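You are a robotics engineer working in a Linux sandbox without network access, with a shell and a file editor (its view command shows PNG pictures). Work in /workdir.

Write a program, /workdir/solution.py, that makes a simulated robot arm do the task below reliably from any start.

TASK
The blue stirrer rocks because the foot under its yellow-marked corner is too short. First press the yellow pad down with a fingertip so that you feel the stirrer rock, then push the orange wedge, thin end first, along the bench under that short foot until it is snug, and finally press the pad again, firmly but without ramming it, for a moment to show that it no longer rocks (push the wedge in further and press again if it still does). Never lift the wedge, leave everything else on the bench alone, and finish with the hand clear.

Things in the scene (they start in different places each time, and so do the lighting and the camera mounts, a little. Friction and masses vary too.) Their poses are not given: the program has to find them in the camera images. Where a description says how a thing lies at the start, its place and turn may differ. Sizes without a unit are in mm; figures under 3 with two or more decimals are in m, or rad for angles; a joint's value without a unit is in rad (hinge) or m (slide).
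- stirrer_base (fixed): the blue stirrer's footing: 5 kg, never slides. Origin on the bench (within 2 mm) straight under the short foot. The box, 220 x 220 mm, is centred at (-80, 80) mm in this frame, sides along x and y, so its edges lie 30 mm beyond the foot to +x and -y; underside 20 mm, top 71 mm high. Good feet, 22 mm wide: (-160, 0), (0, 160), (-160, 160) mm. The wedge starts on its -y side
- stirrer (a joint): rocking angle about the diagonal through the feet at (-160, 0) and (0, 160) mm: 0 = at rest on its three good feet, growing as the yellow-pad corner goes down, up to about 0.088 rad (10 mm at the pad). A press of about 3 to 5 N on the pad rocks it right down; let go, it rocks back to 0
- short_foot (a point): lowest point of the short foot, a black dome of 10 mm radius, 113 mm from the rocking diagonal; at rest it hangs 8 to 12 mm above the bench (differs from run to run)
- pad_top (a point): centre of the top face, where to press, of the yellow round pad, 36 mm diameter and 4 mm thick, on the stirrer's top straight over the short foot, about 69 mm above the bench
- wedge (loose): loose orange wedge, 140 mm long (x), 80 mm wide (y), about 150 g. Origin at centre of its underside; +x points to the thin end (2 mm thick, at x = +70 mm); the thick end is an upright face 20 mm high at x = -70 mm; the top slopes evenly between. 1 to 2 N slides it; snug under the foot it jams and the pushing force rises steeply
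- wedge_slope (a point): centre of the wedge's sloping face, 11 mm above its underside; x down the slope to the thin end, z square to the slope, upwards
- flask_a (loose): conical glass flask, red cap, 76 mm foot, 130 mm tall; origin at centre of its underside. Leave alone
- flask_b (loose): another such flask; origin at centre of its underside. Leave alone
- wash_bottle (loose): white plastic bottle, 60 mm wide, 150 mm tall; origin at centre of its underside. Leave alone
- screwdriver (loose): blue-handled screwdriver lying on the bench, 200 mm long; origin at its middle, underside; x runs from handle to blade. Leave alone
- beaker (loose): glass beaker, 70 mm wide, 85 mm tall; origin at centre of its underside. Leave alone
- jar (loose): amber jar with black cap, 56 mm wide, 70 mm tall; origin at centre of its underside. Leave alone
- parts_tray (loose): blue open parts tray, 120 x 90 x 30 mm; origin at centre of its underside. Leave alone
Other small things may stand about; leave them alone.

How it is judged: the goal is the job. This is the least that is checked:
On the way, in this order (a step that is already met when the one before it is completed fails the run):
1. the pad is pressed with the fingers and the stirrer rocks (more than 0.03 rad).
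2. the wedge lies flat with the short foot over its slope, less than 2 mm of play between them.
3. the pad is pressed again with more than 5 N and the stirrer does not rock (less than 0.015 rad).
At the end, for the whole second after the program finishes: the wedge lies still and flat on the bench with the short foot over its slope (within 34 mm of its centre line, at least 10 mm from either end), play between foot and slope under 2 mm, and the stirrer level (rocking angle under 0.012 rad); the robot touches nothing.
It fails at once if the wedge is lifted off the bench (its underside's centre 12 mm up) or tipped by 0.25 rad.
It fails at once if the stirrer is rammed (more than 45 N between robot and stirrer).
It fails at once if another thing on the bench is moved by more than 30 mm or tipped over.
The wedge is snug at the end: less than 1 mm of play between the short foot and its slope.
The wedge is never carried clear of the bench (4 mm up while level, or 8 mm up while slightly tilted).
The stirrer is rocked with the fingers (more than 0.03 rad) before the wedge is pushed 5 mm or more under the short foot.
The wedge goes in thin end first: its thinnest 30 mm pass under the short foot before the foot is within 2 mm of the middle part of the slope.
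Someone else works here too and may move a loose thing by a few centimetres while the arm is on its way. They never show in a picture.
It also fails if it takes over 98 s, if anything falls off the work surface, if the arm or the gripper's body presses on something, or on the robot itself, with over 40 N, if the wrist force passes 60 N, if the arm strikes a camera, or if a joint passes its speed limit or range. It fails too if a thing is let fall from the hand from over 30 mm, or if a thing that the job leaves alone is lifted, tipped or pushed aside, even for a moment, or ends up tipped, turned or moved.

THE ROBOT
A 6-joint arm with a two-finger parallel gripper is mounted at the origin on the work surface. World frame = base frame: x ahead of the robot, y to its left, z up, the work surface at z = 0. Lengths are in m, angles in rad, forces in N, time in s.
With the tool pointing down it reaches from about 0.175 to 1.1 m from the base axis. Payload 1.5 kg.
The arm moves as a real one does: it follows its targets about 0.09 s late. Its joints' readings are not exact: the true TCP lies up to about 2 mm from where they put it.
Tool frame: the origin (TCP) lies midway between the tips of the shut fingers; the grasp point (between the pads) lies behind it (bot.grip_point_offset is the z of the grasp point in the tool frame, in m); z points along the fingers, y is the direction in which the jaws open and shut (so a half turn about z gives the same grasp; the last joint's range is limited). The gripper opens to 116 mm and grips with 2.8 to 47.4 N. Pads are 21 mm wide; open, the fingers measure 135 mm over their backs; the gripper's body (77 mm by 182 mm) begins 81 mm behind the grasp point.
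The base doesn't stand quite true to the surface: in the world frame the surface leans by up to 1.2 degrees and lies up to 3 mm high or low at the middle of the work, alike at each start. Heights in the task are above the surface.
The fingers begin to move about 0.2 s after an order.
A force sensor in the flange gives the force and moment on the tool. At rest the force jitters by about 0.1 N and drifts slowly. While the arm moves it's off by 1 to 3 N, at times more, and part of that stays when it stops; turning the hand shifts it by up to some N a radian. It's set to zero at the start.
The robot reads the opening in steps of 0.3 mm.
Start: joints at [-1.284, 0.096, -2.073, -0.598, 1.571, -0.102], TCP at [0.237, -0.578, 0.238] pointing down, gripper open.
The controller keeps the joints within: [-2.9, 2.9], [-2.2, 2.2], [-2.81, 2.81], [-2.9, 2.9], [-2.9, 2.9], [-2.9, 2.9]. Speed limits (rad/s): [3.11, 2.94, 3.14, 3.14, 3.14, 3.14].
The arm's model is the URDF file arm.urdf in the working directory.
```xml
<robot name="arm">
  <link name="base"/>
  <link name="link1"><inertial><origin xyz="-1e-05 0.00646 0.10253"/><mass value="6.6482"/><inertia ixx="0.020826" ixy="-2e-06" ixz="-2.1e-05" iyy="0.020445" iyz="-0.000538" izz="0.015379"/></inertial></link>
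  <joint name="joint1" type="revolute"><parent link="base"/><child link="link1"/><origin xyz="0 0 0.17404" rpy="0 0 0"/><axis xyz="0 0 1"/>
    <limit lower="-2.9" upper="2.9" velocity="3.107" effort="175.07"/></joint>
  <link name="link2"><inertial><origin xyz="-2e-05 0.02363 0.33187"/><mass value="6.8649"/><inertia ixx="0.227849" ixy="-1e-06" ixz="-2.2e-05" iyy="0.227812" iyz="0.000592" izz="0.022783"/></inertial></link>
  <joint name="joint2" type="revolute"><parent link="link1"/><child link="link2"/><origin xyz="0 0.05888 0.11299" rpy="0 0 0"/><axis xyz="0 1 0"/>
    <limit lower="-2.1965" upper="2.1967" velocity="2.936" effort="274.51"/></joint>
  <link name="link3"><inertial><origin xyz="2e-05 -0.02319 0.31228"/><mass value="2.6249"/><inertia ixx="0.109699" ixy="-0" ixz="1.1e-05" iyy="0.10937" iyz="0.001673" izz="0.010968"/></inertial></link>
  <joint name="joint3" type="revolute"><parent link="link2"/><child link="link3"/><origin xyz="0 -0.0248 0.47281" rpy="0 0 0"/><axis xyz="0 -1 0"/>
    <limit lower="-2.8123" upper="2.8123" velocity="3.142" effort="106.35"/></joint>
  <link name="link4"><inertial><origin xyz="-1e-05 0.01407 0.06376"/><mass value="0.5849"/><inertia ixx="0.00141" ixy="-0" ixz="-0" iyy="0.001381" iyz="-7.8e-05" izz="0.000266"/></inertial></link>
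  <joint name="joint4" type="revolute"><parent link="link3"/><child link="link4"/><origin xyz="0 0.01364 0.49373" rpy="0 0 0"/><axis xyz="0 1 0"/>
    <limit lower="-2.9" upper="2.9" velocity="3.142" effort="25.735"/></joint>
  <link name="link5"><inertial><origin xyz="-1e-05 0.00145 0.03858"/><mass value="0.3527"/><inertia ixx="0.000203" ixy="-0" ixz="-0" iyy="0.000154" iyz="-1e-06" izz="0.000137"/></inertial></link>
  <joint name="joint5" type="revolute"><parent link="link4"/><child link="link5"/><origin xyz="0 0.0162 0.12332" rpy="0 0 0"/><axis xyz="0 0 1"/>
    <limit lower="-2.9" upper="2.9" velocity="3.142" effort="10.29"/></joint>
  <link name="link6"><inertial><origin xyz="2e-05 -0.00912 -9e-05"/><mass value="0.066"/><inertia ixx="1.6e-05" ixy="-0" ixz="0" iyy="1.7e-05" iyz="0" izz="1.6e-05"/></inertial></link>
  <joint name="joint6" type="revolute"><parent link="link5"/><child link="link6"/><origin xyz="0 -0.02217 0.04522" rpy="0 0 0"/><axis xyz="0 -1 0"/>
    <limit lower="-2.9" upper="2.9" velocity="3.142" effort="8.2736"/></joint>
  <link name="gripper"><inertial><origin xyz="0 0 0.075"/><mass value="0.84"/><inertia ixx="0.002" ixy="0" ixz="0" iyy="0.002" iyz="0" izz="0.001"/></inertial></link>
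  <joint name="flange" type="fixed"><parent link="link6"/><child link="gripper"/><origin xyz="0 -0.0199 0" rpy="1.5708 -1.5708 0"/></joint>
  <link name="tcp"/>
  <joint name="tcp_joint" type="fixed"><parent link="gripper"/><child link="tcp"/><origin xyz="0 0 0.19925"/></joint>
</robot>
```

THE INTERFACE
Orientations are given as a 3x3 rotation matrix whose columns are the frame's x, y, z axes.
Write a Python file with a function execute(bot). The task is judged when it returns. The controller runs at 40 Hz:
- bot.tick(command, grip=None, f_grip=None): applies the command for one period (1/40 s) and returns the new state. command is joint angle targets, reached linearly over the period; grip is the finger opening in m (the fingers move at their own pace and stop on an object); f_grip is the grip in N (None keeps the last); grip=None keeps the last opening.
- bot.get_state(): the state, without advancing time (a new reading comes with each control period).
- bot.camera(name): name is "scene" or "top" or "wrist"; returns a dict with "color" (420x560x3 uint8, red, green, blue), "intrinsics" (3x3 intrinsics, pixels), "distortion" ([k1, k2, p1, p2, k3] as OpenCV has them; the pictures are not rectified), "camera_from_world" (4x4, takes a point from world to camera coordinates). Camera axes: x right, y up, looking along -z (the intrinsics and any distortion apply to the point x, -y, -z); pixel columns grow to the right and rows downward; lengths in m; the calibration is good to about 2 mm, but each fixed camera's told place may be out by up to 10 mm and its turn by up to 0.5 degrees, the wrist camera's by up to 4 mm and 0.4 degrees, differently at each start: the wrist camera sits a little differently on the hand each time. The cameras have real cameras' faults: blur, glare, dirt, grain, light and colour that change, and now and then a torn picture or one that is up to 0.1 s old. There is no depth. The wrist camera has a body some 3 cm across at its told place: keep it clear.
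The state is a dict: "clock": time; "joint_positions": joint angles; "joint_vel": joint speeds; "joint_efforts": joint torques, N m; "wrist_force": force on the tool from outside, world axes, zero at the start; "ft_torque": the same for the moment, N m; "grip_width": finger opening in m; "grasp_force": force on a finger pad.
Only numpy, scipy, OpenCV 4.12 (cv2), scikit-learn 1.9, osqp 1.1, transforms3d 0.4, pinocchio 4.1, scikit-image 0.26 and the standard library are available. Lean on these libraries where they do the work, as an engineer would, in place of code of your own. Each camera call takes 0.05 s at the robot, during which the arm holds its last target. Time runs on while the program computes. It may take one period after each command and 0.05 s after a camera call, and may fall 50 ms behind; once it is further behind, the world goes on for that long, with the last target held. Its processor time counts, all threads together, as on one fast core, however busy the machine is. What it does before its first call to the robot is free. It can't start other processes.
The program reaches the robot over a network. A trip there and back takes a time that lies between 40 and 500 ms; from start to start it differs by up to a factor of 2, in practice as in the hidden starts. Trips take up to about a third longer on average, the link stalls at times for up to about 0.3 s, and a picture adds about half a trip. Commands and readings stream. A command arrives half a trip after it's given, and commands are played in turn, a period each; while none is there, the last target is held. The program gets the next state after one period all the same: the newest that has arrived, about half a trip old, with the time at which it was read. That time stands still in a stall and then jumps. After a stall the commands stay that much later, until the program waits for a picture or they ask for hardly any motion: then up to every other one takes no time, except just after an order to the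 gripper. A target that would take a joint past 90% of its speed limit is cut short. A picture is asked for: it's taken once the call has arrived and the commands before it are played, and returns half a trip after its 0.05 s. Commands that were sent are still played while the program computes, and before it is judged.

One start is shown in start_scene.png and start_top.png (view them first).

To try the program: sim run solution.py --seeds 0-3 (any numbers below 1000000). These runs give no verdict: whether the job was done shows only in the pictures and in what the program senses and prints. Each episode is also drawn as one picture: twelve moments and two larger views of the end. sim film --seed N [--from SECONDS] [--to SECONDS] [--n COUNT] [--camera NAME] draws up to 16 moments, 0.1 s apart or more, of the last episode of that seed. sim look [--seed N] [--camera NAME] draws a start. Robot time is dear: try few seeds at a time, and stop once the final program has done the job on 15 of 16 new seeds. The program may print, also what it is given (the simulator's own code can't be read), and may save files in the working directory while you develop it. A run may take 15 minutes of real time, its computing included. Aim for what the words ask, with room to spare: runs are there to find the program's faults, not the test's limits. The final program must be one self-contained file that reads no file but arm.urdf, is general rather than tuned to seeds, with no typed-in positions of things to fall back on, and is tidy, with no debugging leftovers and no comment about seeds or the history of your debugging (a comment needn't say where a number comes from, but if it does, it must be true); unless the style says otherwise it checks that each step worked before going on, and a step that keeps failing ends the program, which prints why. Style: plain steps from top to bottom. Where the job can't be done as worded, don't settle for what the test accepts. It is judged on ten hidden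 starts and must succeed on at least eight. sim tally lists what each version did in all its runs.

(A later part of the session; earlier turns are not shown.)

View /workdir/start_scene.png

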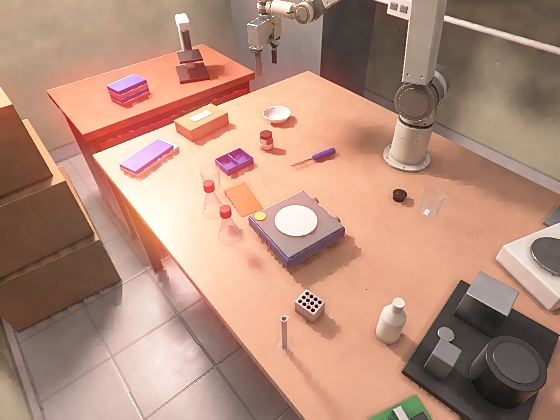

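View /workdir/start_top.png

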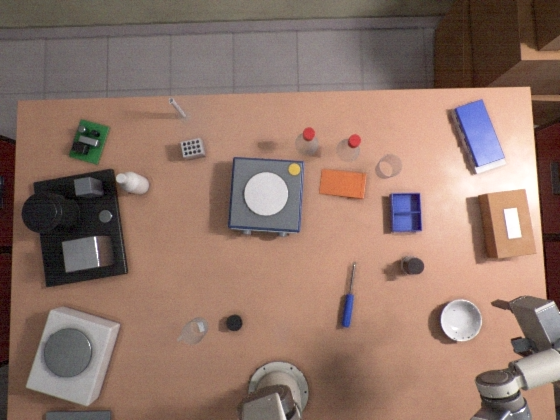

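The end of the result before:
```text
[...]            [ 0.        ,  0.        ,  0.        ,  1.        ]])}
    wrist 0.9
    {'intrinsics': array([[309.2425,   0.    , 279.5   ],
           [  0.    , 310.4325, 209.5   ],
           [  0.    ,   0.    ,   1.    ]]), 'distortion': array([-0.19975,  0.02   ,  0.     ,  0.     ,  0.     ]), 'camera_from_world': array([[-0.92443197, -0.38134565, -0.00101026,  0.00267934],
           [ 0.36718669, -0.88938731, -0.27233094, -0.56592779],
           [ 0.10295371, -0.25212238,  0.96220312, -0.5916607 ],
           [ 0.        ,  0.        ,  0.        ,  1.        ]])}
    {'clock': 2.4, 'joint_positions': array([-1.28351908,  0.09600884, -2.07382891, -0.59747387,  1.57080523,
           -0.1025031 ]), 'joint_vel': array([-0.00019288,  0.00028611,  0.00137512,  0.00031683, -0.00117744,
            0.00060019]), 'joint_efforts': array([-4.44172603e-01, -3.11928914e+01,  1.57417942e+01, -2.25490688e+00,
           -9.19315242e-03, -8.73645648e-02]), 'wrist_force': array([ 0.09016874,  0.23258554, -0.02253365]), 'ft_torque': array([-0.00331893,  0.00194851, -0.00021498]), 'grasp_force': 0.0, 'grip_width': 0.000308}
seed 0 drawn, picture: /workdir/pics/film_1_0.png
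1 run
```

```bash
cd /workdir; cat > dev/a.py <<'E'
import pickle,numpy as np,cv2,pinocchio as pin
np.set_printoptions(precision=4,suppress=True)
d=pickle.load(open('dev/probe0.pkl','rb'))
m=pin.buildModelFromUrdf('arm.urdf');D=m.createData();f=m.getFrameId('tcp')
pin.framesForwardKinematics(m,D,d['s']['joint_positions']);T=D.oMf[f].homogeneous
print(T)
print(np.linalg.inv(T)@np.linalg.inv(d['wrist_shut']['camera_from_world']))
for n in('top','scene'):print(np.linalg.inv(d[n]['camera_from_world'])[:3,3])
cv2.imwrite('dev/v.png',cv2.resize(np.hstack([d['wrist']['color'],d['wrist_shut']['color']])[...,::-1],None,fx=1.6,fy=1.6,interpolation=cv2.INTER_CUBIC))
E
python3 dev/a.py
```

View /workdir/dev/v.png

View /workdir/pics/film_1_0.png

```text
[[ 0.38   -0.925  -0.0004  0.2373]
 [-0.925  -0.38    0.0015 -0.5777]
 [-0.0016 -0.0002 -1.      0.2377]
 [ 0.      0.      0.      1.    ]]
[[ 0.0015  0.9626  0.2708  0.0809]
 [ 1.     -0.0016  0.0004 -0.0033]
 [ 0.0008  0.2708 -0.9626 -0.1776]
 [ 0.      0.      0.      1.    ]]
[ 0.4631 -0.0439  1.2072]
[1.143 0.632 0.93 ]
```

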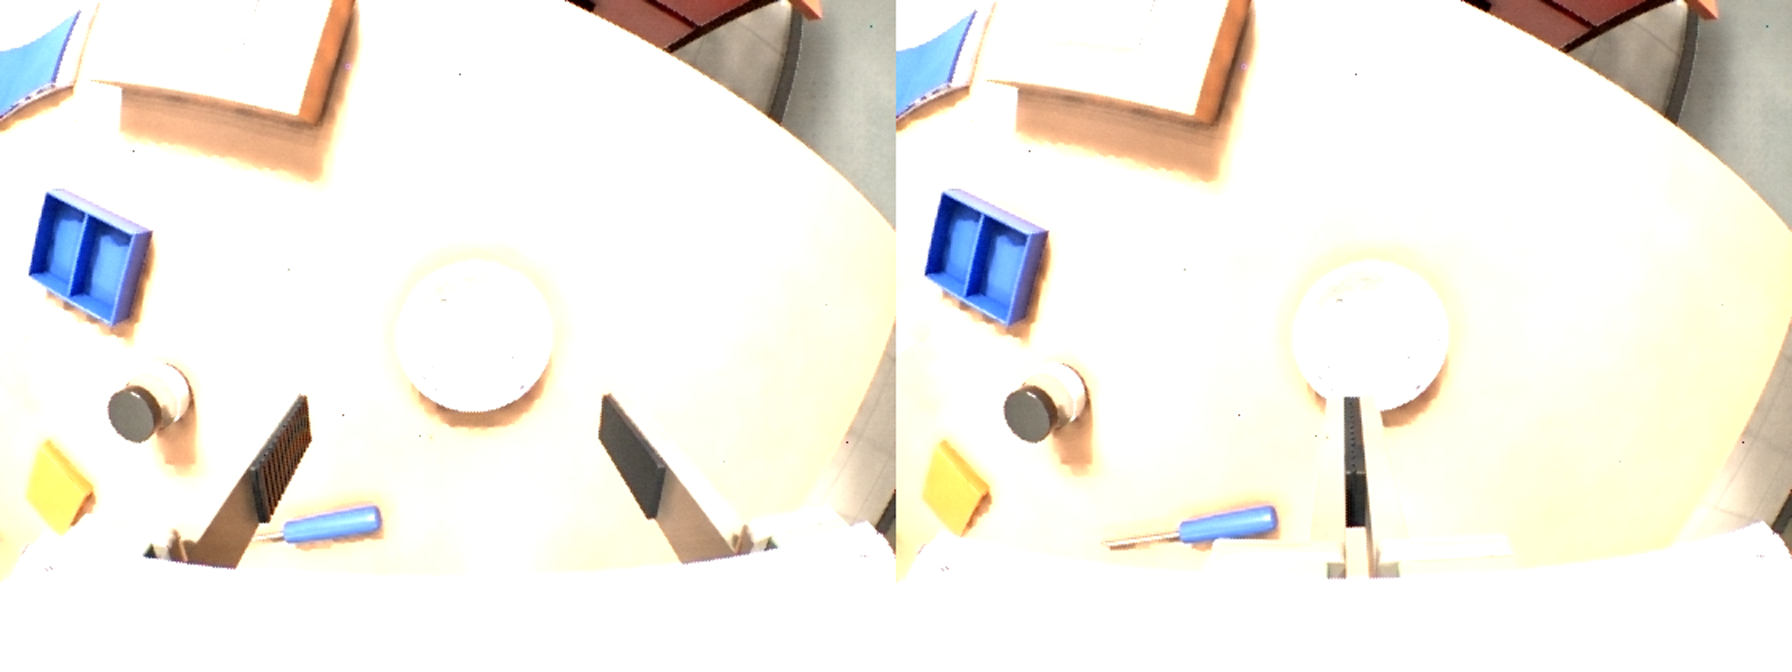

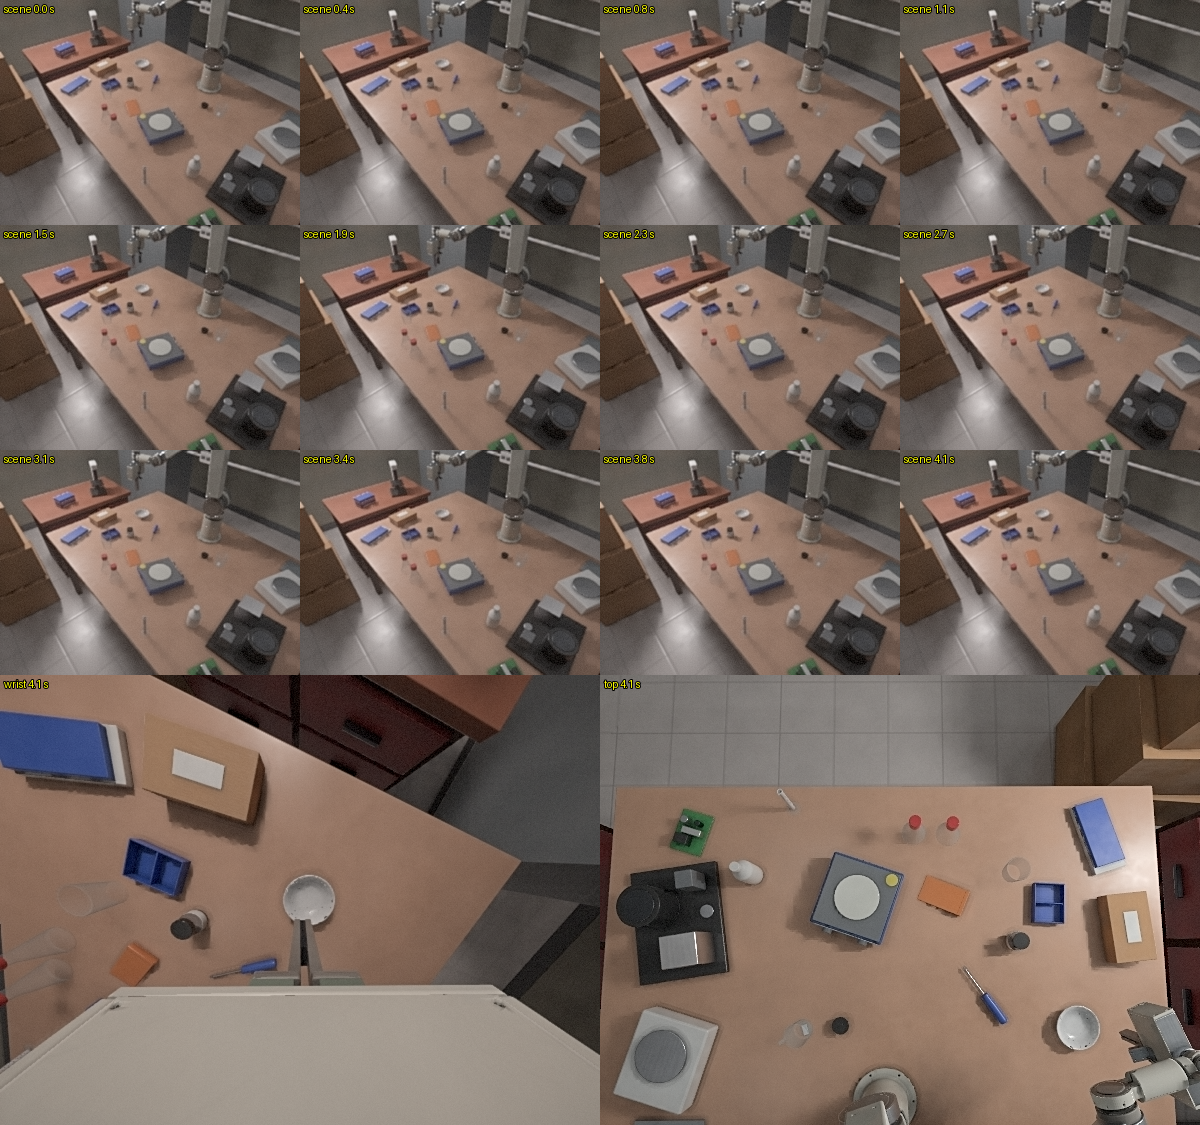

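```bash
cd /workdir; for s in $(seq 0 23); do cp $(sim look --seed $s --camera wrist | awk '{print $2}') dev/looks/wrist_$s.png; done;  for s in $(seq 24 59); do cp $(sim look --seed $s --camera top | awk '{print $2}') dev/looks/top_$s.png; done
python3 -c "
import cv2,numpy as np
ims=[cv2.resize(cv2.imread(f'dev/looks/wrist_{s}.png'),None,fx=.57,fy=.57,interpolation=cv2.INTER_AREA) for s in range(24)]
cv2.imwrite(f'dev/m0.png',np.vstack([np.hstack(ims[r*6:r*6+6]) for r in range(4)]))
ims=[cv2.imread(f'dev/looks/top_{s}.png')[90:310,150:470] for s in range(24,60)]
cv2.imwrite(f'dev/m1.png',np.vstack([np.hstack(ims[r*6:r*6+6]) for r in range(6)]))
"
```

View /workdir/dev/m0.png

View /workdir/dev/m1.png

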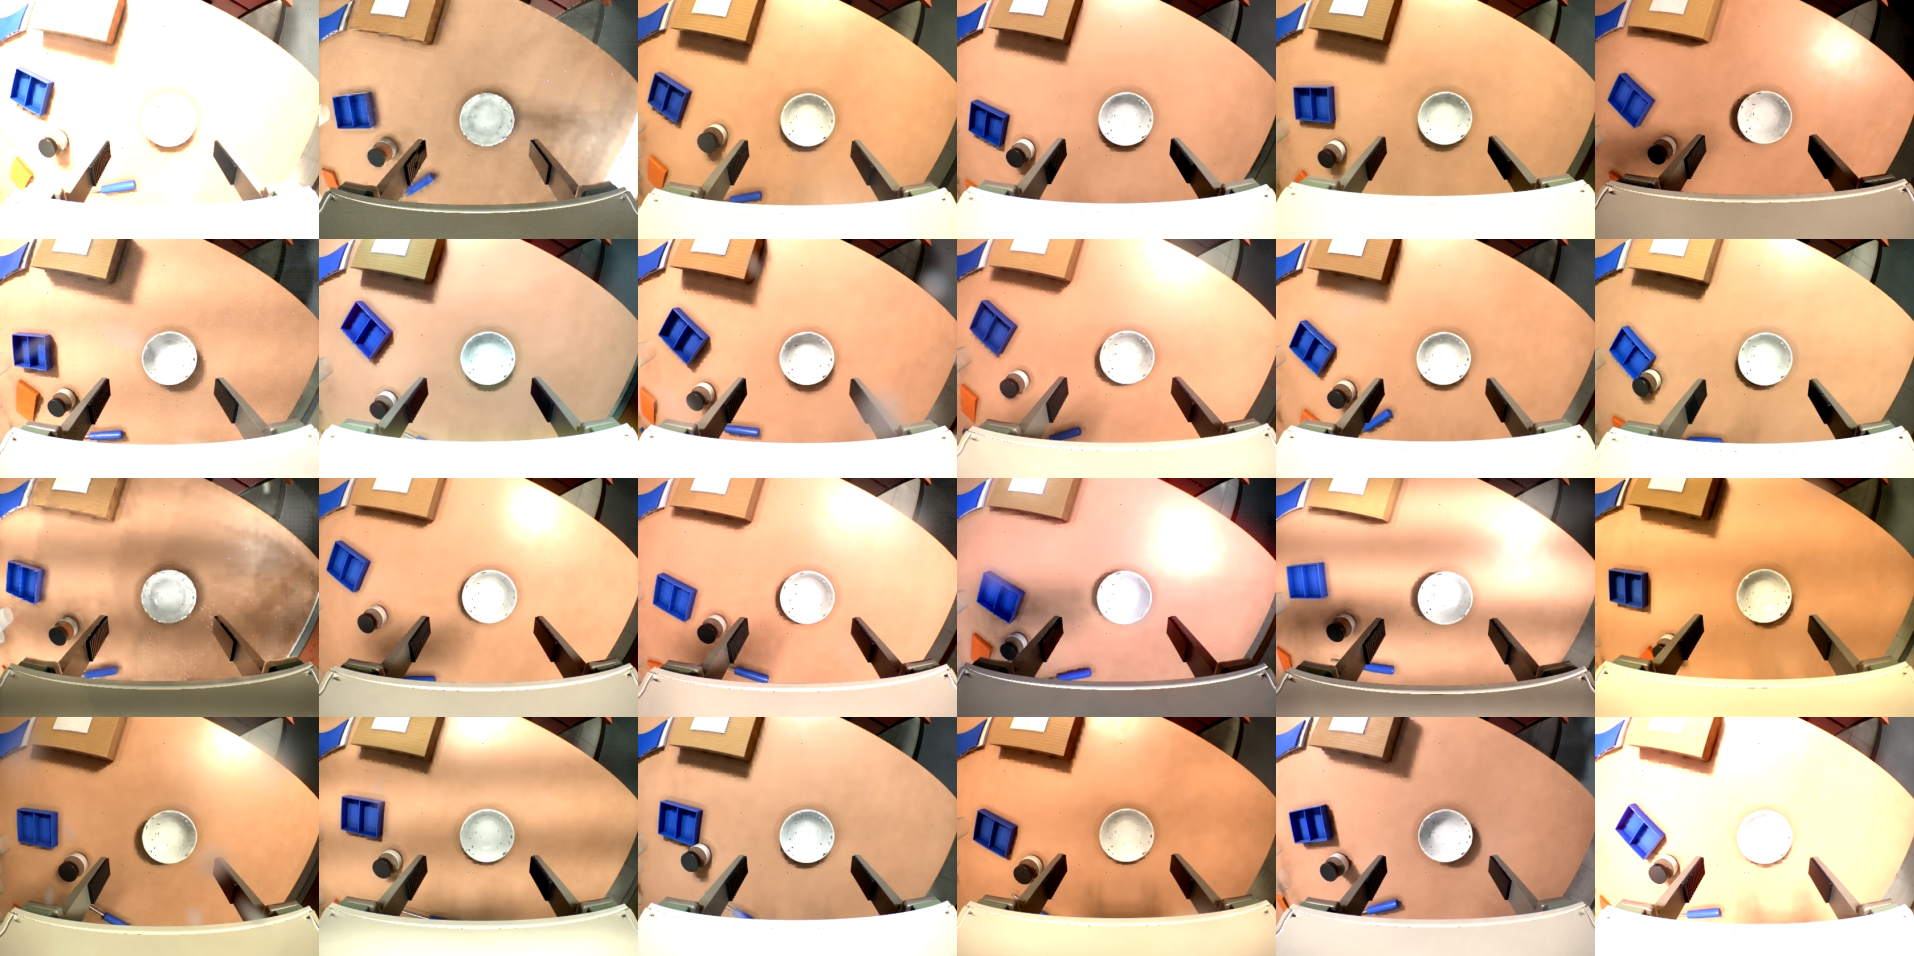

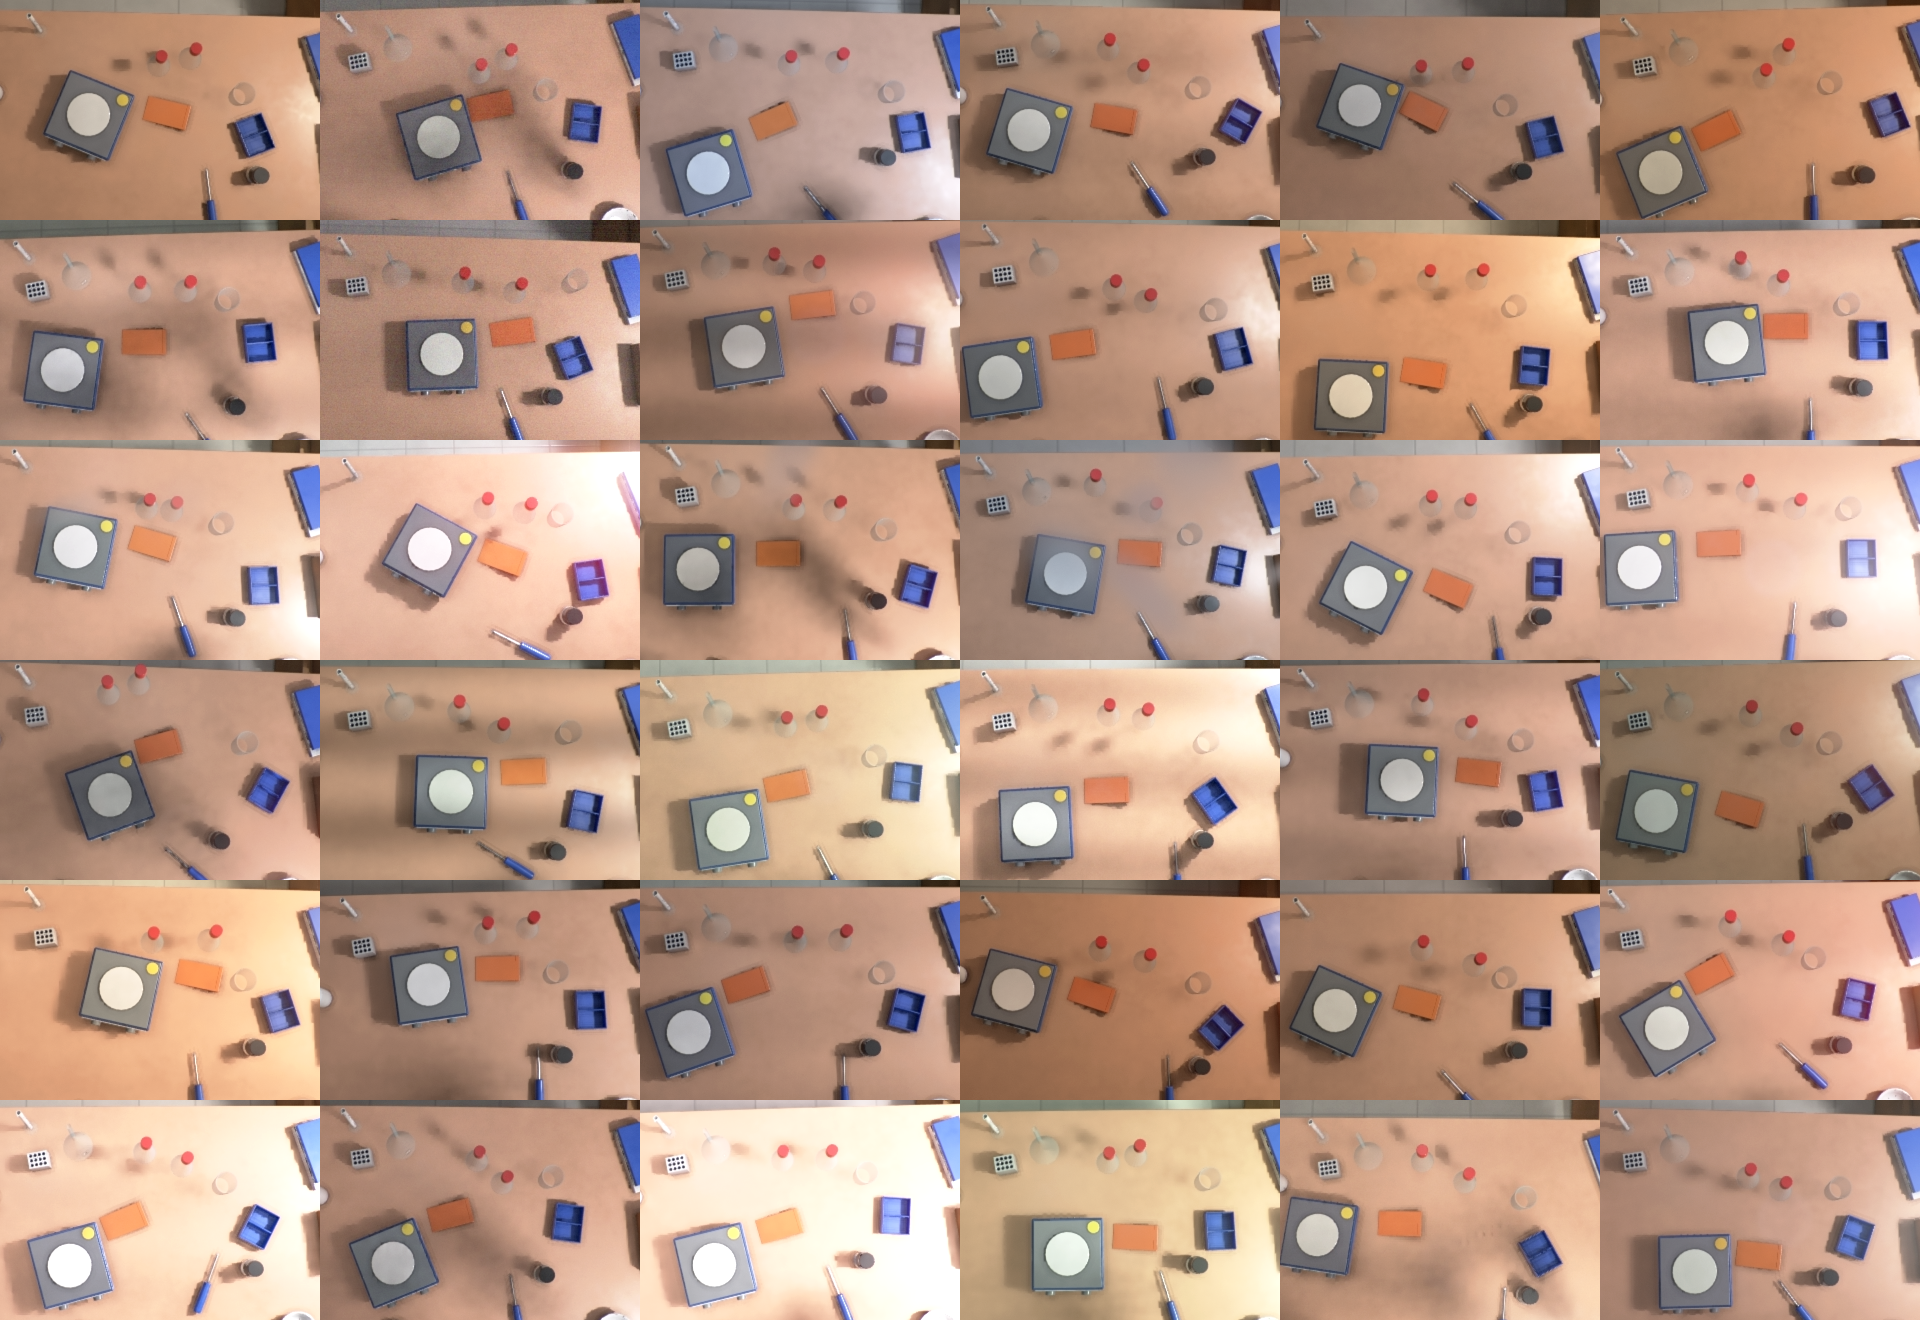

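```bash
cd /workdir; cat > dev/vis.py <<'E'
import cv2, numpy as np
from scipy.ndimage import map_coordinates
from scipy.optimize import least_squares

PAD_HEIGHT, PAD_RADIUS = 0.069, 0.018
BOX_TOP, BOX_SIDE, BOX_CENTRE = 0.065, 0.220, np.array([-0.080, 0.080])

def rot(a):
    return np.array([[np.cos(a), -np.sin(a)], [np.sin(a), np.cos(a)]])

class View:
    def __init__(self, shot):
        self.rgb = shot["color"].astype(np.float32)
        self.K = np.array(shot["intrinsics"], float)
        self.dist = np.array(shot["distortion"], float)
        self.P = np.diag([1.0, -1.0, -1.0]) @ np.array(shot["camera_from_world"])[:3]
        self.eye = -self.P[:, :3].T @ self.P[:, 3]

    def pixels(self, points):
        cam = points @ self.P[:, :3].T + self.P[:, 3]
        return cv2.projectPoints(cam, np.zeros(3), np.zeros(3), self.K, self.dist)[0][:, 0]

    def plan(self, centre, z, half, step, yaw=0.0):
        n = int(round(half / step))
        A = np.c_[rot(yaw) * step, centre - rot(yaw) @ [n * step, n * step]]
        H = self.P @ np.vstack([A, [0, 0, z], [0, 0, 1]])
        maps = cv2.initUndistortRectifyMap(self.K, self.dist, np.linalg.inv(H), np.eye(3), (2*n+1, 2*n+1), cv2.CV_32FC1)
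        return cv2.remap(self.rgb, *maps, cv2.INTER_LINEAR, borderMode=cv2.BORDER_REPLICATE), A

def find_stirrer(view, centre, half, step):
    img, A = view.plan(centre, PAD_HEIGHT, half, step)
    r, g, b = cv2.split(img)
    yellow = np.minimum(r, g) - b
    k = PAD_RADIUS / step
    inner = cv2.GaussianBlur(yellow, (0, 0), 0.4 * k)
    n = int(1.45 * k + 1)
    ring = cv2.circle(np.zeros((2*n+1, 2*n+1), np.uint8), (n, n), int(round(1.45 * k)), 1)
    spot = inner - cv2.dilate(cv2.GaussianBlur(yellow, (0, 0), 0.15 * k), ring)
    peaks = np.argwhere((spot == cv2.dilate(spot, np.ones((2*n+1, 2*n+1)))) & (spot > 10))
    peaks = peaks[np.argsort(-spot[tuple(peaks.T)])[:5]]
    blue = (b - r) / (b + r + 30)
    yaws = np.radians(np.arange(-180, 180, 1.0))
    t = np.linspace(-0.9, 0.9, 15); o = np.ones_like(t)
    square = np.concatenate([np.c_[t, o], np.c_[t, -o], np.c_[o, t], np.c_[-o, t]])
    found = []
    for row, col in peaks:
        win = np.s_[max(row-n,0):row+n+1, max(col-n,0):col+n+1]
        level = inner[row, col] - spot[row, col] / 2
        rr, cc = np.nonzero(yellow[win] > level)
        px = np.array([cc.mean() + win[1].start, rr.mean() + win[0].start])
        def on_square(h):
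            p = px + np.einsum("ija,nj->ani", rot(yaws), BOX_CENTRE + h * square) / step
            return map_coordinates(blue, [p[..., 1], p[..., 0]], order=1, mode="nearest")
        rim = (on_square(0.107) - on_square(0.125)).mean(axis=1)
        found.append((rim.max() * spot[row, col], A @ [*px, 1], yaws[rim.argmax()], rim.max(), spot[row, col], len(rr)*step**2/(np.pi*PAD_RADIUS**2)))
    return sorted(found, key=lambda f: -f[0])
E
cat > dev/t1.py <<'E'
import sys,pickle,time; sys.path.insert(0,'dev')
from vis import *
np.set_printoptions(precision=3,suppress=True)
d=pickle.load(open('dev/probe0.pkl','rb'))
for s in range(60):
    sh=dict(d['top']); sh['color']=cv2.imread(f'dev/looks/top_{s}.png')[...,::-1]
    t=time.time();f=find_stirrer(View(sh),np.array([.55,0]),.6,.003);t=time.time()-t
    print(s,f[0][1],np.degrees(f[0][2]).round(),np.array(f[0][3:]),'| 2nd',np.array(f[1][3:]) if len(f)>1 else '',round(t,3))
E
python3 dev/t1.py
```

```text
0 [ 0.645 -0.023] -19.0 [ 0.174 60.685  0.946] | 2nd  0.047
1 [0.588 0.009] 23.0 [ 0.147 91.368  0.937] | 2nd  0.022
2 [ 0.637 -0.028] -23.0 [ 0.181 81.368  0.911] | 2nd  0.009
3 [0.625 0.032] 1.0 [ 0.168 75.864  0.92 ] | 2nd  0.009
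4 [ 0.643 -0.038] -37.0 [ 0.168 71.569  0.928] | 2nd  0.009
5 [ 0.585 -0.004] -5.0 [  0.205 100.846   0.999] | 2nd  0.008
6 [ 0.578 -0.08 ] -11.0 [ 0.196 91.167  0.981] | 2nd  0.015
7 [0.606 0.135] 12.0 [ 0.211 72.906  0.928] | 2nd  0.016
8 [ 0.686 -0.014] -12.0 [ 0.193 86.645  0.946] | 2nd  0.011
9 [ 0.647 -0.039] 0.0 [ 0.113 77.201  0.911] | 2nd  0.014
10 [ 0.615 -0.019] -10.0 [  0.18  105.575   0.981] | 2nd  0.015
11 [ 0.531 -0.002] -2.0 [ 0.081 38.118  1.043] | 2nd [ 0.038 14.25   0.999] 0.02
12 [0.684 0.176] 3.0 [ 0.205 92.631  0.955] | 2nd  0.015
13 [0.53  0.072] 0.0 [ 0.183 91.803  0.92 ] | 2nd  0.015
14 [0.556 0.076] 26.0 [ 0.213 88.463  0.928] | 2nd  0.016
15 [ 0.636 -0.078] -17.0 [ 0.159 95.184  0.928] | 2nd  0.015
16 [0.668 0.051] 11.0 [ 0.181 94.196  0.92 ] | 2nd  0.009
17 [ 0.521 -0.12 ] -24.0 [ 0.201 82.35   0.92 ] | 2nd  0.009
18 [0.614 0.118] 3.0 [ 0.145 84.187  0.981] | 2nd  0.009
19 [0.598 0.078] -10.0 [ 0.185 68.467  0.893] | 2nd  0.008
20 [0.547 0.086] 2.0 [  0.196 109.318   0.973] | 2nd  0.009
21 [0.584 0.134] -20.0 [ 0.275 79.908  0.973] | 2nd  0.009
22 [0.586 0.06 ] 40.0 [ 0.186 91.255  0.911] | 2nd  0.008
23 [0.691 0.105] -17.0 [ 0.176 71.638  0.902] | 2nd  0.009
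24 [ 0.644 -0.022] -22.0 [ 0.212 81.297  0.946] | 2nd  0.009
25 [ 0.629 -0.063] 14.0 [ 0.153 62.968  0.911] | 2nd  0.008
26 [0.523 0.09 ] 17.0 [ 0.184 95.452  0.911] | 2nd [ 0.023 13.1    0.787] 0.011
27 [0.607 0.043] -16.0 [ 0.19  79.993  0.937] | 2nd  0.008
28 [0.676 0.009] -19.0 [ 0.179 55.815  0.92 ] | 2nd  0.013
29 [0.532 0.121] 23.0 [ 0.21  70.408  0.92 ] | 2nd  0.017
30 [0.563 0.069] -7.0 [ 0.231 90.574  0.946] | 2nd  0.017
31 [ 0.622 -0.095] 3.0 [ 0.155 75.959  0.902] | 2nd  0.017
32 [ 0.655 -0.032] 9.0 [ 0.183 70.692  0.946] | 2nd  0.017
33 [0.564 0.158] 9.0 [ 0.249 81.997  0.999] | 2nd  0.013
34 [0.491 0.051] -4.0 [ 0.167 78.221  0.928] | 2nd  0.015
35 [ 0.664 -0.105] 6.0 [ 0.239 87.91   0.937] | 2nd  0.015
36 [0.687 0.027] -11.0 [ 0.221 92.23   0.946] | 2nd  0.015
37 [ 0.648 -0.091] -29.0 [ 0.162 96.958  0.981] | 2nd  0.015
38 [0.637 0.094] 1.0 [ 0.221 82.832  0.928] | 2nd  0.016
39 [ 0.606 -0.06 ] -13.0 [ 0.144 48.911  0.911] | 2nd  0.014
40 [ 0.537 -0.015] -27.0 [ 0.183 97.236  0.937] | 2nd  0.012
41 [0.648 0.154] 5.0 [ 0.195 79.134  0.955] | 2nd  0.012
42 [ 0.64  -0.032] 19.0 [ 0.206 63.749  0.955] | 2nd  0.011
43 [ 0.625 -0.13 ] -2.0 [ 0.259 91.667  0.937] | 2nd  0.01
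44 [0.526 0.016] 9.0 [ 0.18  98.691  0.946] | 2nd  0.011
45 [0.536 0.046] 3.0 [ 0.222 92.291  0.973] | 2nd  0.012
46 [ 0.658 -0.103] -2.0 [ 0.181 76.989  0.902] | 2nd  0.013
47 [0.555 0.085] -10.0 [ 0.204 62.296  1.017] | 2nd  0.012
48 [ 0.679 -0.113] -12.0 [ 0.176 93.748  0.928] | 2nd  0.011
49 [ 0.72  -0.048] 9.0 [ 0.185 67.928  0.902] | 2nd  0.011
50 [0.59 0.15] 20.0 [ 0.273 78.898  0.937] | 2nd  0.011
51 [0.673 0.092] -14.0 [ 0.185 57.794  0.937] | 2nd  0.011
52 [0.593 0.077] -24.0 [ 0.213 74.546  0.955] | 2nd  0.011
53 [0.61  0.119] 31.0 [ 0.194 78.529  0.92 ] | 2nd  0.01
54 [0.544 0.082] 16.0 [  0.19  100.226   0.964] | 2nd  0.011
55 [0.556 0.084] 21.0 [ 0.168 78.983  0.911] | 2nd  0.011
56 [0.544 0.066] 14.0 [ 0.128 85.183  0.937] | 2nd  0.011
57 [ 0.562 -0.054] 1.0 [  0.201 104.119   0.937] | 2nd  0.012
58 [0.607 0.147] -8.0 [ 0.169 89.049  0.893] | 2nd  0.01
59 [ 0.512 -0.016] 1.0 [ 0.232 72.46   0.946] | 2nd  0.011
```

```bash
cd /workdir; cat > dev/mot.py <<'E'
import numpy as np, pinocchio as pin
DT=1/40
class Arm:
    def __init__(self, bot):
        self.bot=bot
        self.model=pin.buildModelFromUrdf("arm.urdf"); self.data=self.model.createData(); self.frame=self.model.getFrameId("tcp")
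        self.state=bot.get_state(); self.q=np.array(self.state["joint_positions"])
        T=self.fk(self.q); self.pos=T.translation.copy(); self.yaw=np.arctan2(T.rotation[1,0],T.rotation[0,0])
        self.log=[]
    def fk(self,q):
        pin.framesForwardKinematics(self.model,self.data,np.asarray(q)); return self.data.oMf[self.frame]
    def command(self,pos,yaw):
        goal=pin.SE3(pin.rpy.rpyToMatrix(np.pi,0,yaw),np.array(pos,float)); q=self.q.copy()
        for _ in range(3):
            e=pin.log6(self.fk(q).actInv(goal)).vector
            q+=np.linalg.solve(pin.computeFrameJacobian(self.model,self.data,q,self.frame),e)
        self.q,self.pos,self.yaw=q,np.array(pos,float),yaw
        self.state=self.bot.tick(q,grip=0.0,f_grip=30)
        self.log.append(np.r_[self.state['clock'],self.pos,self.tip(),self.state['wrist_force'],self.state['ft_torque']])
    def tip(self): return self.fk(self.state['joint_positions']).translation.copy()
    def move(self,pos,yaw=None,speed=.25):
        p0,y0=self.pos,self.yaw; yaw=y0 if yaw is None else yaw
        d=np.linalg.norm(pos-p0)
        T=max(d/speed,abs(yaw-y0)/1.0,2.2*np.sqrt(d),.2)
        for u in np.linspace(0,1,int(T/DT)+2)[1:]:
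            s=u**3*(10-15*u+6*u*u); self.command(p0+s*(pos-p0),y0+s*(yaw-y0))
    def hold(self,t):
        for _ in range(int(t/DT)): self.command(self.pos,self.yaw)
E
cat > dev/probe1.py <<'E'
import pickle
def execute(bot):
    a=Arm(bot); out={}
    top=bot.camera('top'); out['top']=top; out['scene']=bot.camera('scene')
    _,pad,yaw,*_=find_stirrer(View(top),np.array([.55,0]),.6,.003)[0]
    print(pad,yaw)
    a.move(np.array([.45,-.3,.30]),-.5)
    a.move(np.array([.72,.28,.52]),.69); a.hold(.3); out['hand1']=bot.camera('scene'); out['T1']=a.fk(a.q).homogeneous
    a.move(a.pos,.69-1.57); a.hold(.3); out['hand2']=bot.camera('scene'); out['T2']=a.fk(a.q).homogeneous
    R=rot(yaw)
    a.move(np.r_[pad+R@[-.03,-.06],.18],yaw); a.hold(.3); out['w1']=bot.camera('wrist')
    f=find_stirrer(View(out['w1']),pad,.3,.0015)[0]; print(f); pad=f[1]
    a.move(np.r_[pad,.082]); a.hold(1); out['w2']=bot.camera('wrist'); a.hold(.5)
    f0=a.state['wrist_force'][2]
    while a.state['wrist_force'][2]-f0<10 and a.pos[2]>.05:
        a.command(a.pos-[0,0,.003*DT],a.yaw)
    a.hold(1.)
    a.move(np.r_[pad,.082],speed=.01); a.hold(1)
    out['log']=np.array(a.log)
    pickle.dump(out,open('dev/probe1.pkl','wb'))
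E
cat dev/vis.py dev/mot.py dev/probe1.py > dev/p1.py; sim run dev/p1.py --seeds 1
```

```text
seed 1: ran (25.62 s)
  peaks (forces smoothed over 0.04 s; joint_speed as a share of its limit): {'wrist_N': 15.02, 'joint_speed': 0.59}
  printed:
    [0.5796     0.02942857] 0.3665191429188092
    (np.float32(22.176796), array([0.58185506, 0.01817014]), np.float64(0.3490658503988659), np.float32(0.16288842), np.float32(136.14716), 0.9836659677207421)
seed 1 drawn, picture: /workdir/pics/film_2_1.png
1 run
```

```bash
cd /workdir; python3 -c "import matplotlib; print(matplotlib.__version__)"; cat > dev/a.py <<'E'
import pickle,numpy as np,cv2,sys
sys.path.insert(0,'dev'); from vis import *
np.set_printoptions(precision=2,suppress=True,linewidth=200)
d=pickle.load(open('dev/probe1.pkl','rb'))
ims=[]
for k in '12':
    v=View(d['hand'+k]);T=d['T'+k]
    im=d['hand'+k]['color'].copy()
    p=v.pixels(T[:3,3][None]+[0,0,.07])[0].astype(int); print(p)
    im=cv2.resize(im,None,fx=3,fy=3,interpolation=cv2.INTER_CUBIC)
    for z in (0,.02,.04,.06,.08,.0925):
      for y in (-.091,-.05,-.01,.01,.05,.091):
        q=v.pixels((T@[.0105*(1 if k=='1' else 0),y,-z,1])[None,:3])[0]*3+1; cv2.circle(im,tuple(q.astype(int)),1,(0,255,0),-1)
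    p=np.maximum(p*3-350,0); ims.append(cv2.resize(im[p[1]:p[1]+700,p[0]:p[0]+700],(896,896)))
w=cv2.resize(np.hstack([d['w1']['color'],d['w2']['color']]),None,fx=1.6,fy=1.6,interpolation=cv2.INTER_CUBIC)
cv2.imwrite('dev/v.png',np.vstack([np.hstack(ims),w])[...,::-1])
L=d['log']; i=np.argmax(L[:,3]<.0821)
for r in L[i::6]: print(round(r[0],2),r[3].round(5)*1e3,(r[4:7]-r[1:4])*1e3,round(r[6]*1e3,2),r[7:10])
E
python3 dev/a.py
```

View /workdir/dev/v.png

```text
[347 108]
[347 108]
11.4 82.03 [ -3.68 -33.12  52.65] 134.69 [ 1.36  5.24 -0.57]
11.55 82.0 [ -2.73 -13.42  16.19] 98.19 [0.9  5.82 0.33]
11.7 82.0 [-2.49 -3.16 -2.43] 79.57 [ 0.63  5.92 -1.26]
11.85 82.0 [-1.75 -1.49 -2.84] 79.16 [0.7  5.39 0.15]
12.0 82.0 [-1.6  -0.94 -2.4 ] 79.6 [ 1.23  5.03 -0.38]
12.15 82.0 [-1.2  -0.34 -1.23] 80.77 [ 0.95  5.53 -0.17]
12.3 82.0 [-1.06 -0.05 -0.81] 81.19 [0.97 5.82 0.18]
12.92 82.0 [-1.03  0.08 -0.68] 81.32 [0.65 5.59 0.37]
13.07 82.0 [-0.86  0.09 -0.58] 81.42 [0.87 5.6  0.23]
13.22 82.0 [0.08 0.02 0.07] 82.07 [0.97 5.42 0.39]
13.37 82.0 [ 0.13 -0.01  0.09] 82.09 [0.92 5.75 0.26]
13.52 81.62 [ 0.16 -0.    0.49] 82.11 [0.65 6.   0.26]
13.67 81.17 [0.13 0.01 0.92] 82.09 [0.86 5.75 0.2 ]
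13.82 80.72 [0.14 0.01 1.38] 82.1 [0.71 5.85 0.03]
13.97 80.27 [0.14 0.   1.81] 82.09 [ 0.55  5.63 -0.1 ]
14.12 79.82000000000001 [ 0.67 -0.04  2.64] 82.47 [ 0.76  5.75 -0.  ]
14.27 79.36999999999999 [ 0.95 -0.05  3.28] 82.65 [0.82 5.85 0.06]
14.41 78.92 [ 0.99 -0.08  3.19] 82.12 [0.54 6.09 0.  ]
14.57 78.47 [ 0.61 -0.01  2.  ] 80.47 [ 0.54  5.98 -0.06]
14.72 78.02000000000001 [ 0.5  -0.02  1.54] 79.56 [0.91 5.95 0.24]
14.87 77.57 [ 0.52 -0.02  1.46] 79.03 [0.83 6.09 0.08]
15.02 77.11999999999999 [ 0.57 -0.07  1.47] 78.6 [0.92 5.59 0.28]
15.17 76.67 [ 0.62 -0.03  1.5 ] 78.18 [0.7  5.78 0.3 ]
15.32 76.22 [ 0.68 -0.03  1.52] 77.75 [ 1.02  6.06 -0.09]
15.47 75.77000000000001 [ 0.73 -0.06  1.55] 77.32 [1.03 5.64 0.21]
15.62 75.32 [ 0.79 -0.05  1.63] 76.96 [0.87 5.67 0.05]
15.77 74.87 [ 0.83 -0.04  1.61] 76.48 [ 0.91  5.99 -0.02]
15.92 74.42 [ 0.89 -0.06  1.67] 76.09 [0.68 6.05 0.05]
16.07 73.97 [ 0.92 -0.07  1.69] 75.67 [0.34 5.74 0.08]
16.22 73.52 [ 0.97 -0.06  1.73] 75.26 [0.51 5.46 0.32]
16.37 73.07 [ 0.93 -0.07  1.71] 74.78 [0.56 5.57 0.38]
16.51 72.62 [-0.    0.01  1.1 ] 73.72 [0.64 5.54 0.09]
16.66 72.17 [-0.07  0.01  1.08] 73.26 [0.79 6.04 0.33]
16.82 71.72 [-0.02  0.02  1.08] 72.8 [0.43 5.8  0.55]
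16.97 71.27 [0.02 0.02 1.09] 72.37 [0.72 5.69 0.5 ]
17.11 70.82 [0.08 0.01 1.17] 72.0 [0.64 5.77 0.56]
17.27 70.37 [0.13 0.01 1.16] 71.54 [0.77 5.89 0.36]
17.42 69.92 [ 0.17 -0.01  1.19] 71.12 [0.73 6.05 0.27]
17.57 69.47 [ 0.23 -0.03  1.27] 70.75 [-0.58  5.73  2.52]
17.72 69.02 [ 0.36 -0.09  1.45] 70.47 [-0.59  4.95  3.09]
17.87 68.57000000000001 [ 0.52 -0.13  1.56] 70.14 [0.13 3.63 4.46]
18.02 68.12 [ 0.76 -0.21  1.73] 69.86 [0.64 2.81 5.32]
18.17 67.66999999999999 [ 0.94 -0.28  1.87] 69.55 [1.47 2.24 6.03]
18.32 67.22 [ 1.11 -0.36  2.01] 69.24 [1.95 1.77 6.26]
18.47 66.77 [ 1.29 -0.42  2.18] 68.96 [2.19 1.25 6.98]
18.62 66.32000000000001 [ 1.47 -0.49  2.36] 68.69 [2.93 1.24 6.92]
18.77 65.87 [ 1.61 -0.58  2.47] 68.35 [3.36 0.88 7.4 ]
18.92 65.42 [ 1.8  -0.67  2.65] 68.07 [ 3.62 -0.04  7.69]
19.07 64.97 [ 1.98 -0.71  2.79] 67.77 [ 4.12 -0.46  8.01]
19.22 64.52 [ 2.15 -0.8   2.95] 67.47 [ 4.59 -0.93  8.38]
19.37 64.07000000000001 [ 2.33 -0.87  3.12] 67.19 [ 5.13 -1.24  8.58]
19.51 63.62 [ 2.49 -0.94  3.29] 66.92 [ 5.63 -1.45  9.03]
19.67 63.17 [ 2.66 -1.01  3.42] 66.6 [ 5.72 -1.76  9.31]
19.82 62.72 [ 2.84 -1.1   3.59] 66.31 [ 6.24 -2.18  9.61]
19.97 62.269999999999996 [ 2.99 -1.15  3.73] 66.0 [ 6.8  -2.3   9.96]
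20.12 62.050000000000004 [ 3.15 -1.24  3.64] 65.69 [ 7.01 -2.66 10.22]
20.27 62.050000000000004 [ 3.29 -1.2   3.3 ] 65.35 [ 7.55 -2.1  10.08]
20.42 62.050000000000004 [ 3.35 -1.21  2.95] 65.0 [ 8.23 -1.68  9.58]
20.57 62.050000000000004 [ 3.37 -1.2   2.92] 64.97 [ 8.36 -1.63 10.25]
20.72 62.050000000000004 [ 3.34 -1.2   2.89] 64.94 [ 8.42 -1.6  10.16]
20.86 62.050000000000004 [ 3.36 -1.18  2.9 ] 64.95 [ 8.43 -1.74 10.12]
21.02 62.050000000000004 [ 3.39 -1.19  2.93] 64.98 [ 8.31 -1.76 10.34]
21.17 62.089999999999996 [ 3.36 -1.2   2.85] 64.95 [ 8.39 -1.45 10.47]
21.32 62.47 [ 3.35 -1.19  2.48] 64.94 [ 8.23 -1.75 10.56]
21.47 63.41 [ 3.37 -1.2   1.56] 64.97 [ 8.4  -1.62 10.19]
21.62 64.97999999999999 [ 3.37 -1.2  -0.02] 64.96 [ 8.28 -1.4  10.43]
21.77 67.14 [ 3.35 -1.21 -2.18] 64.95 [ 8.32 -1.53 10.45]
21.92 69.71 [ 3.33 -1.24 -4.79] 64.92 [ 8.47 -1.51 10.38]
22.07 72.49 [ 3.01 -1.07 -6.97] 65.53 [7.75 0.7  8.66]
22.21 75.23 [ 2.2  -0.76 -8.16] 67.07 [5.29 3.79 6.58]
22.37 77.69 [ 1.06 -0.27 -8.78] 68.91 [2.24 6.3  4.45]
22.51 79.66 [-0.46  0.1  -8.55] 71.11 [ 0.98  5.09 -0.09]
22.67 81.03 [-1.09  0.16 -6.19] 74.84 [ 1.09  5.7  -0.05]
22.82 81.76 [-1.1   0.15 -3.93] 77.84 [1.27 5.7  0.04]
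22.97 81.99 [-1.29  0.18 -2.4 ] 79.59 [1.15 6.28 0.03]
23.12 82.0 [-1.44  0.21 -1.45] 80.55 [1.02 6.19 0.01]
23.27 82.0 [-1.52  0.21 -1.1 ] 80.9 [1.15 6.22 0.03]
23.42 82.0 [-1.54  0.21 -1.07] 80.93 [1.16 6.15 0.12]
23.57 82.0 [-1.56  0.22 -1.07] 80.93 [ 0.95  6.2  -0.05]
23.71 82.0 [-1.54  0.19 -1.06] 80.94 [ 1.07  6.16 -0.19]
23.87 82.0 [-0.33  0.11 -0.25] 81.75 [0.98 5.96 0.02]
24.02 82.0 [-0.07  0.08 -0.08] 81.92 [ 1.11  6.08 -0.28]
Traceback (most recent call last):
  File "<string>", line 1, in <module>
    import matplotlib; print(matplotlib.__version__)
    ^^^^^^^^^^^^^^^^^
ModuleNotFoundError: No module named 'matplotlib'
```

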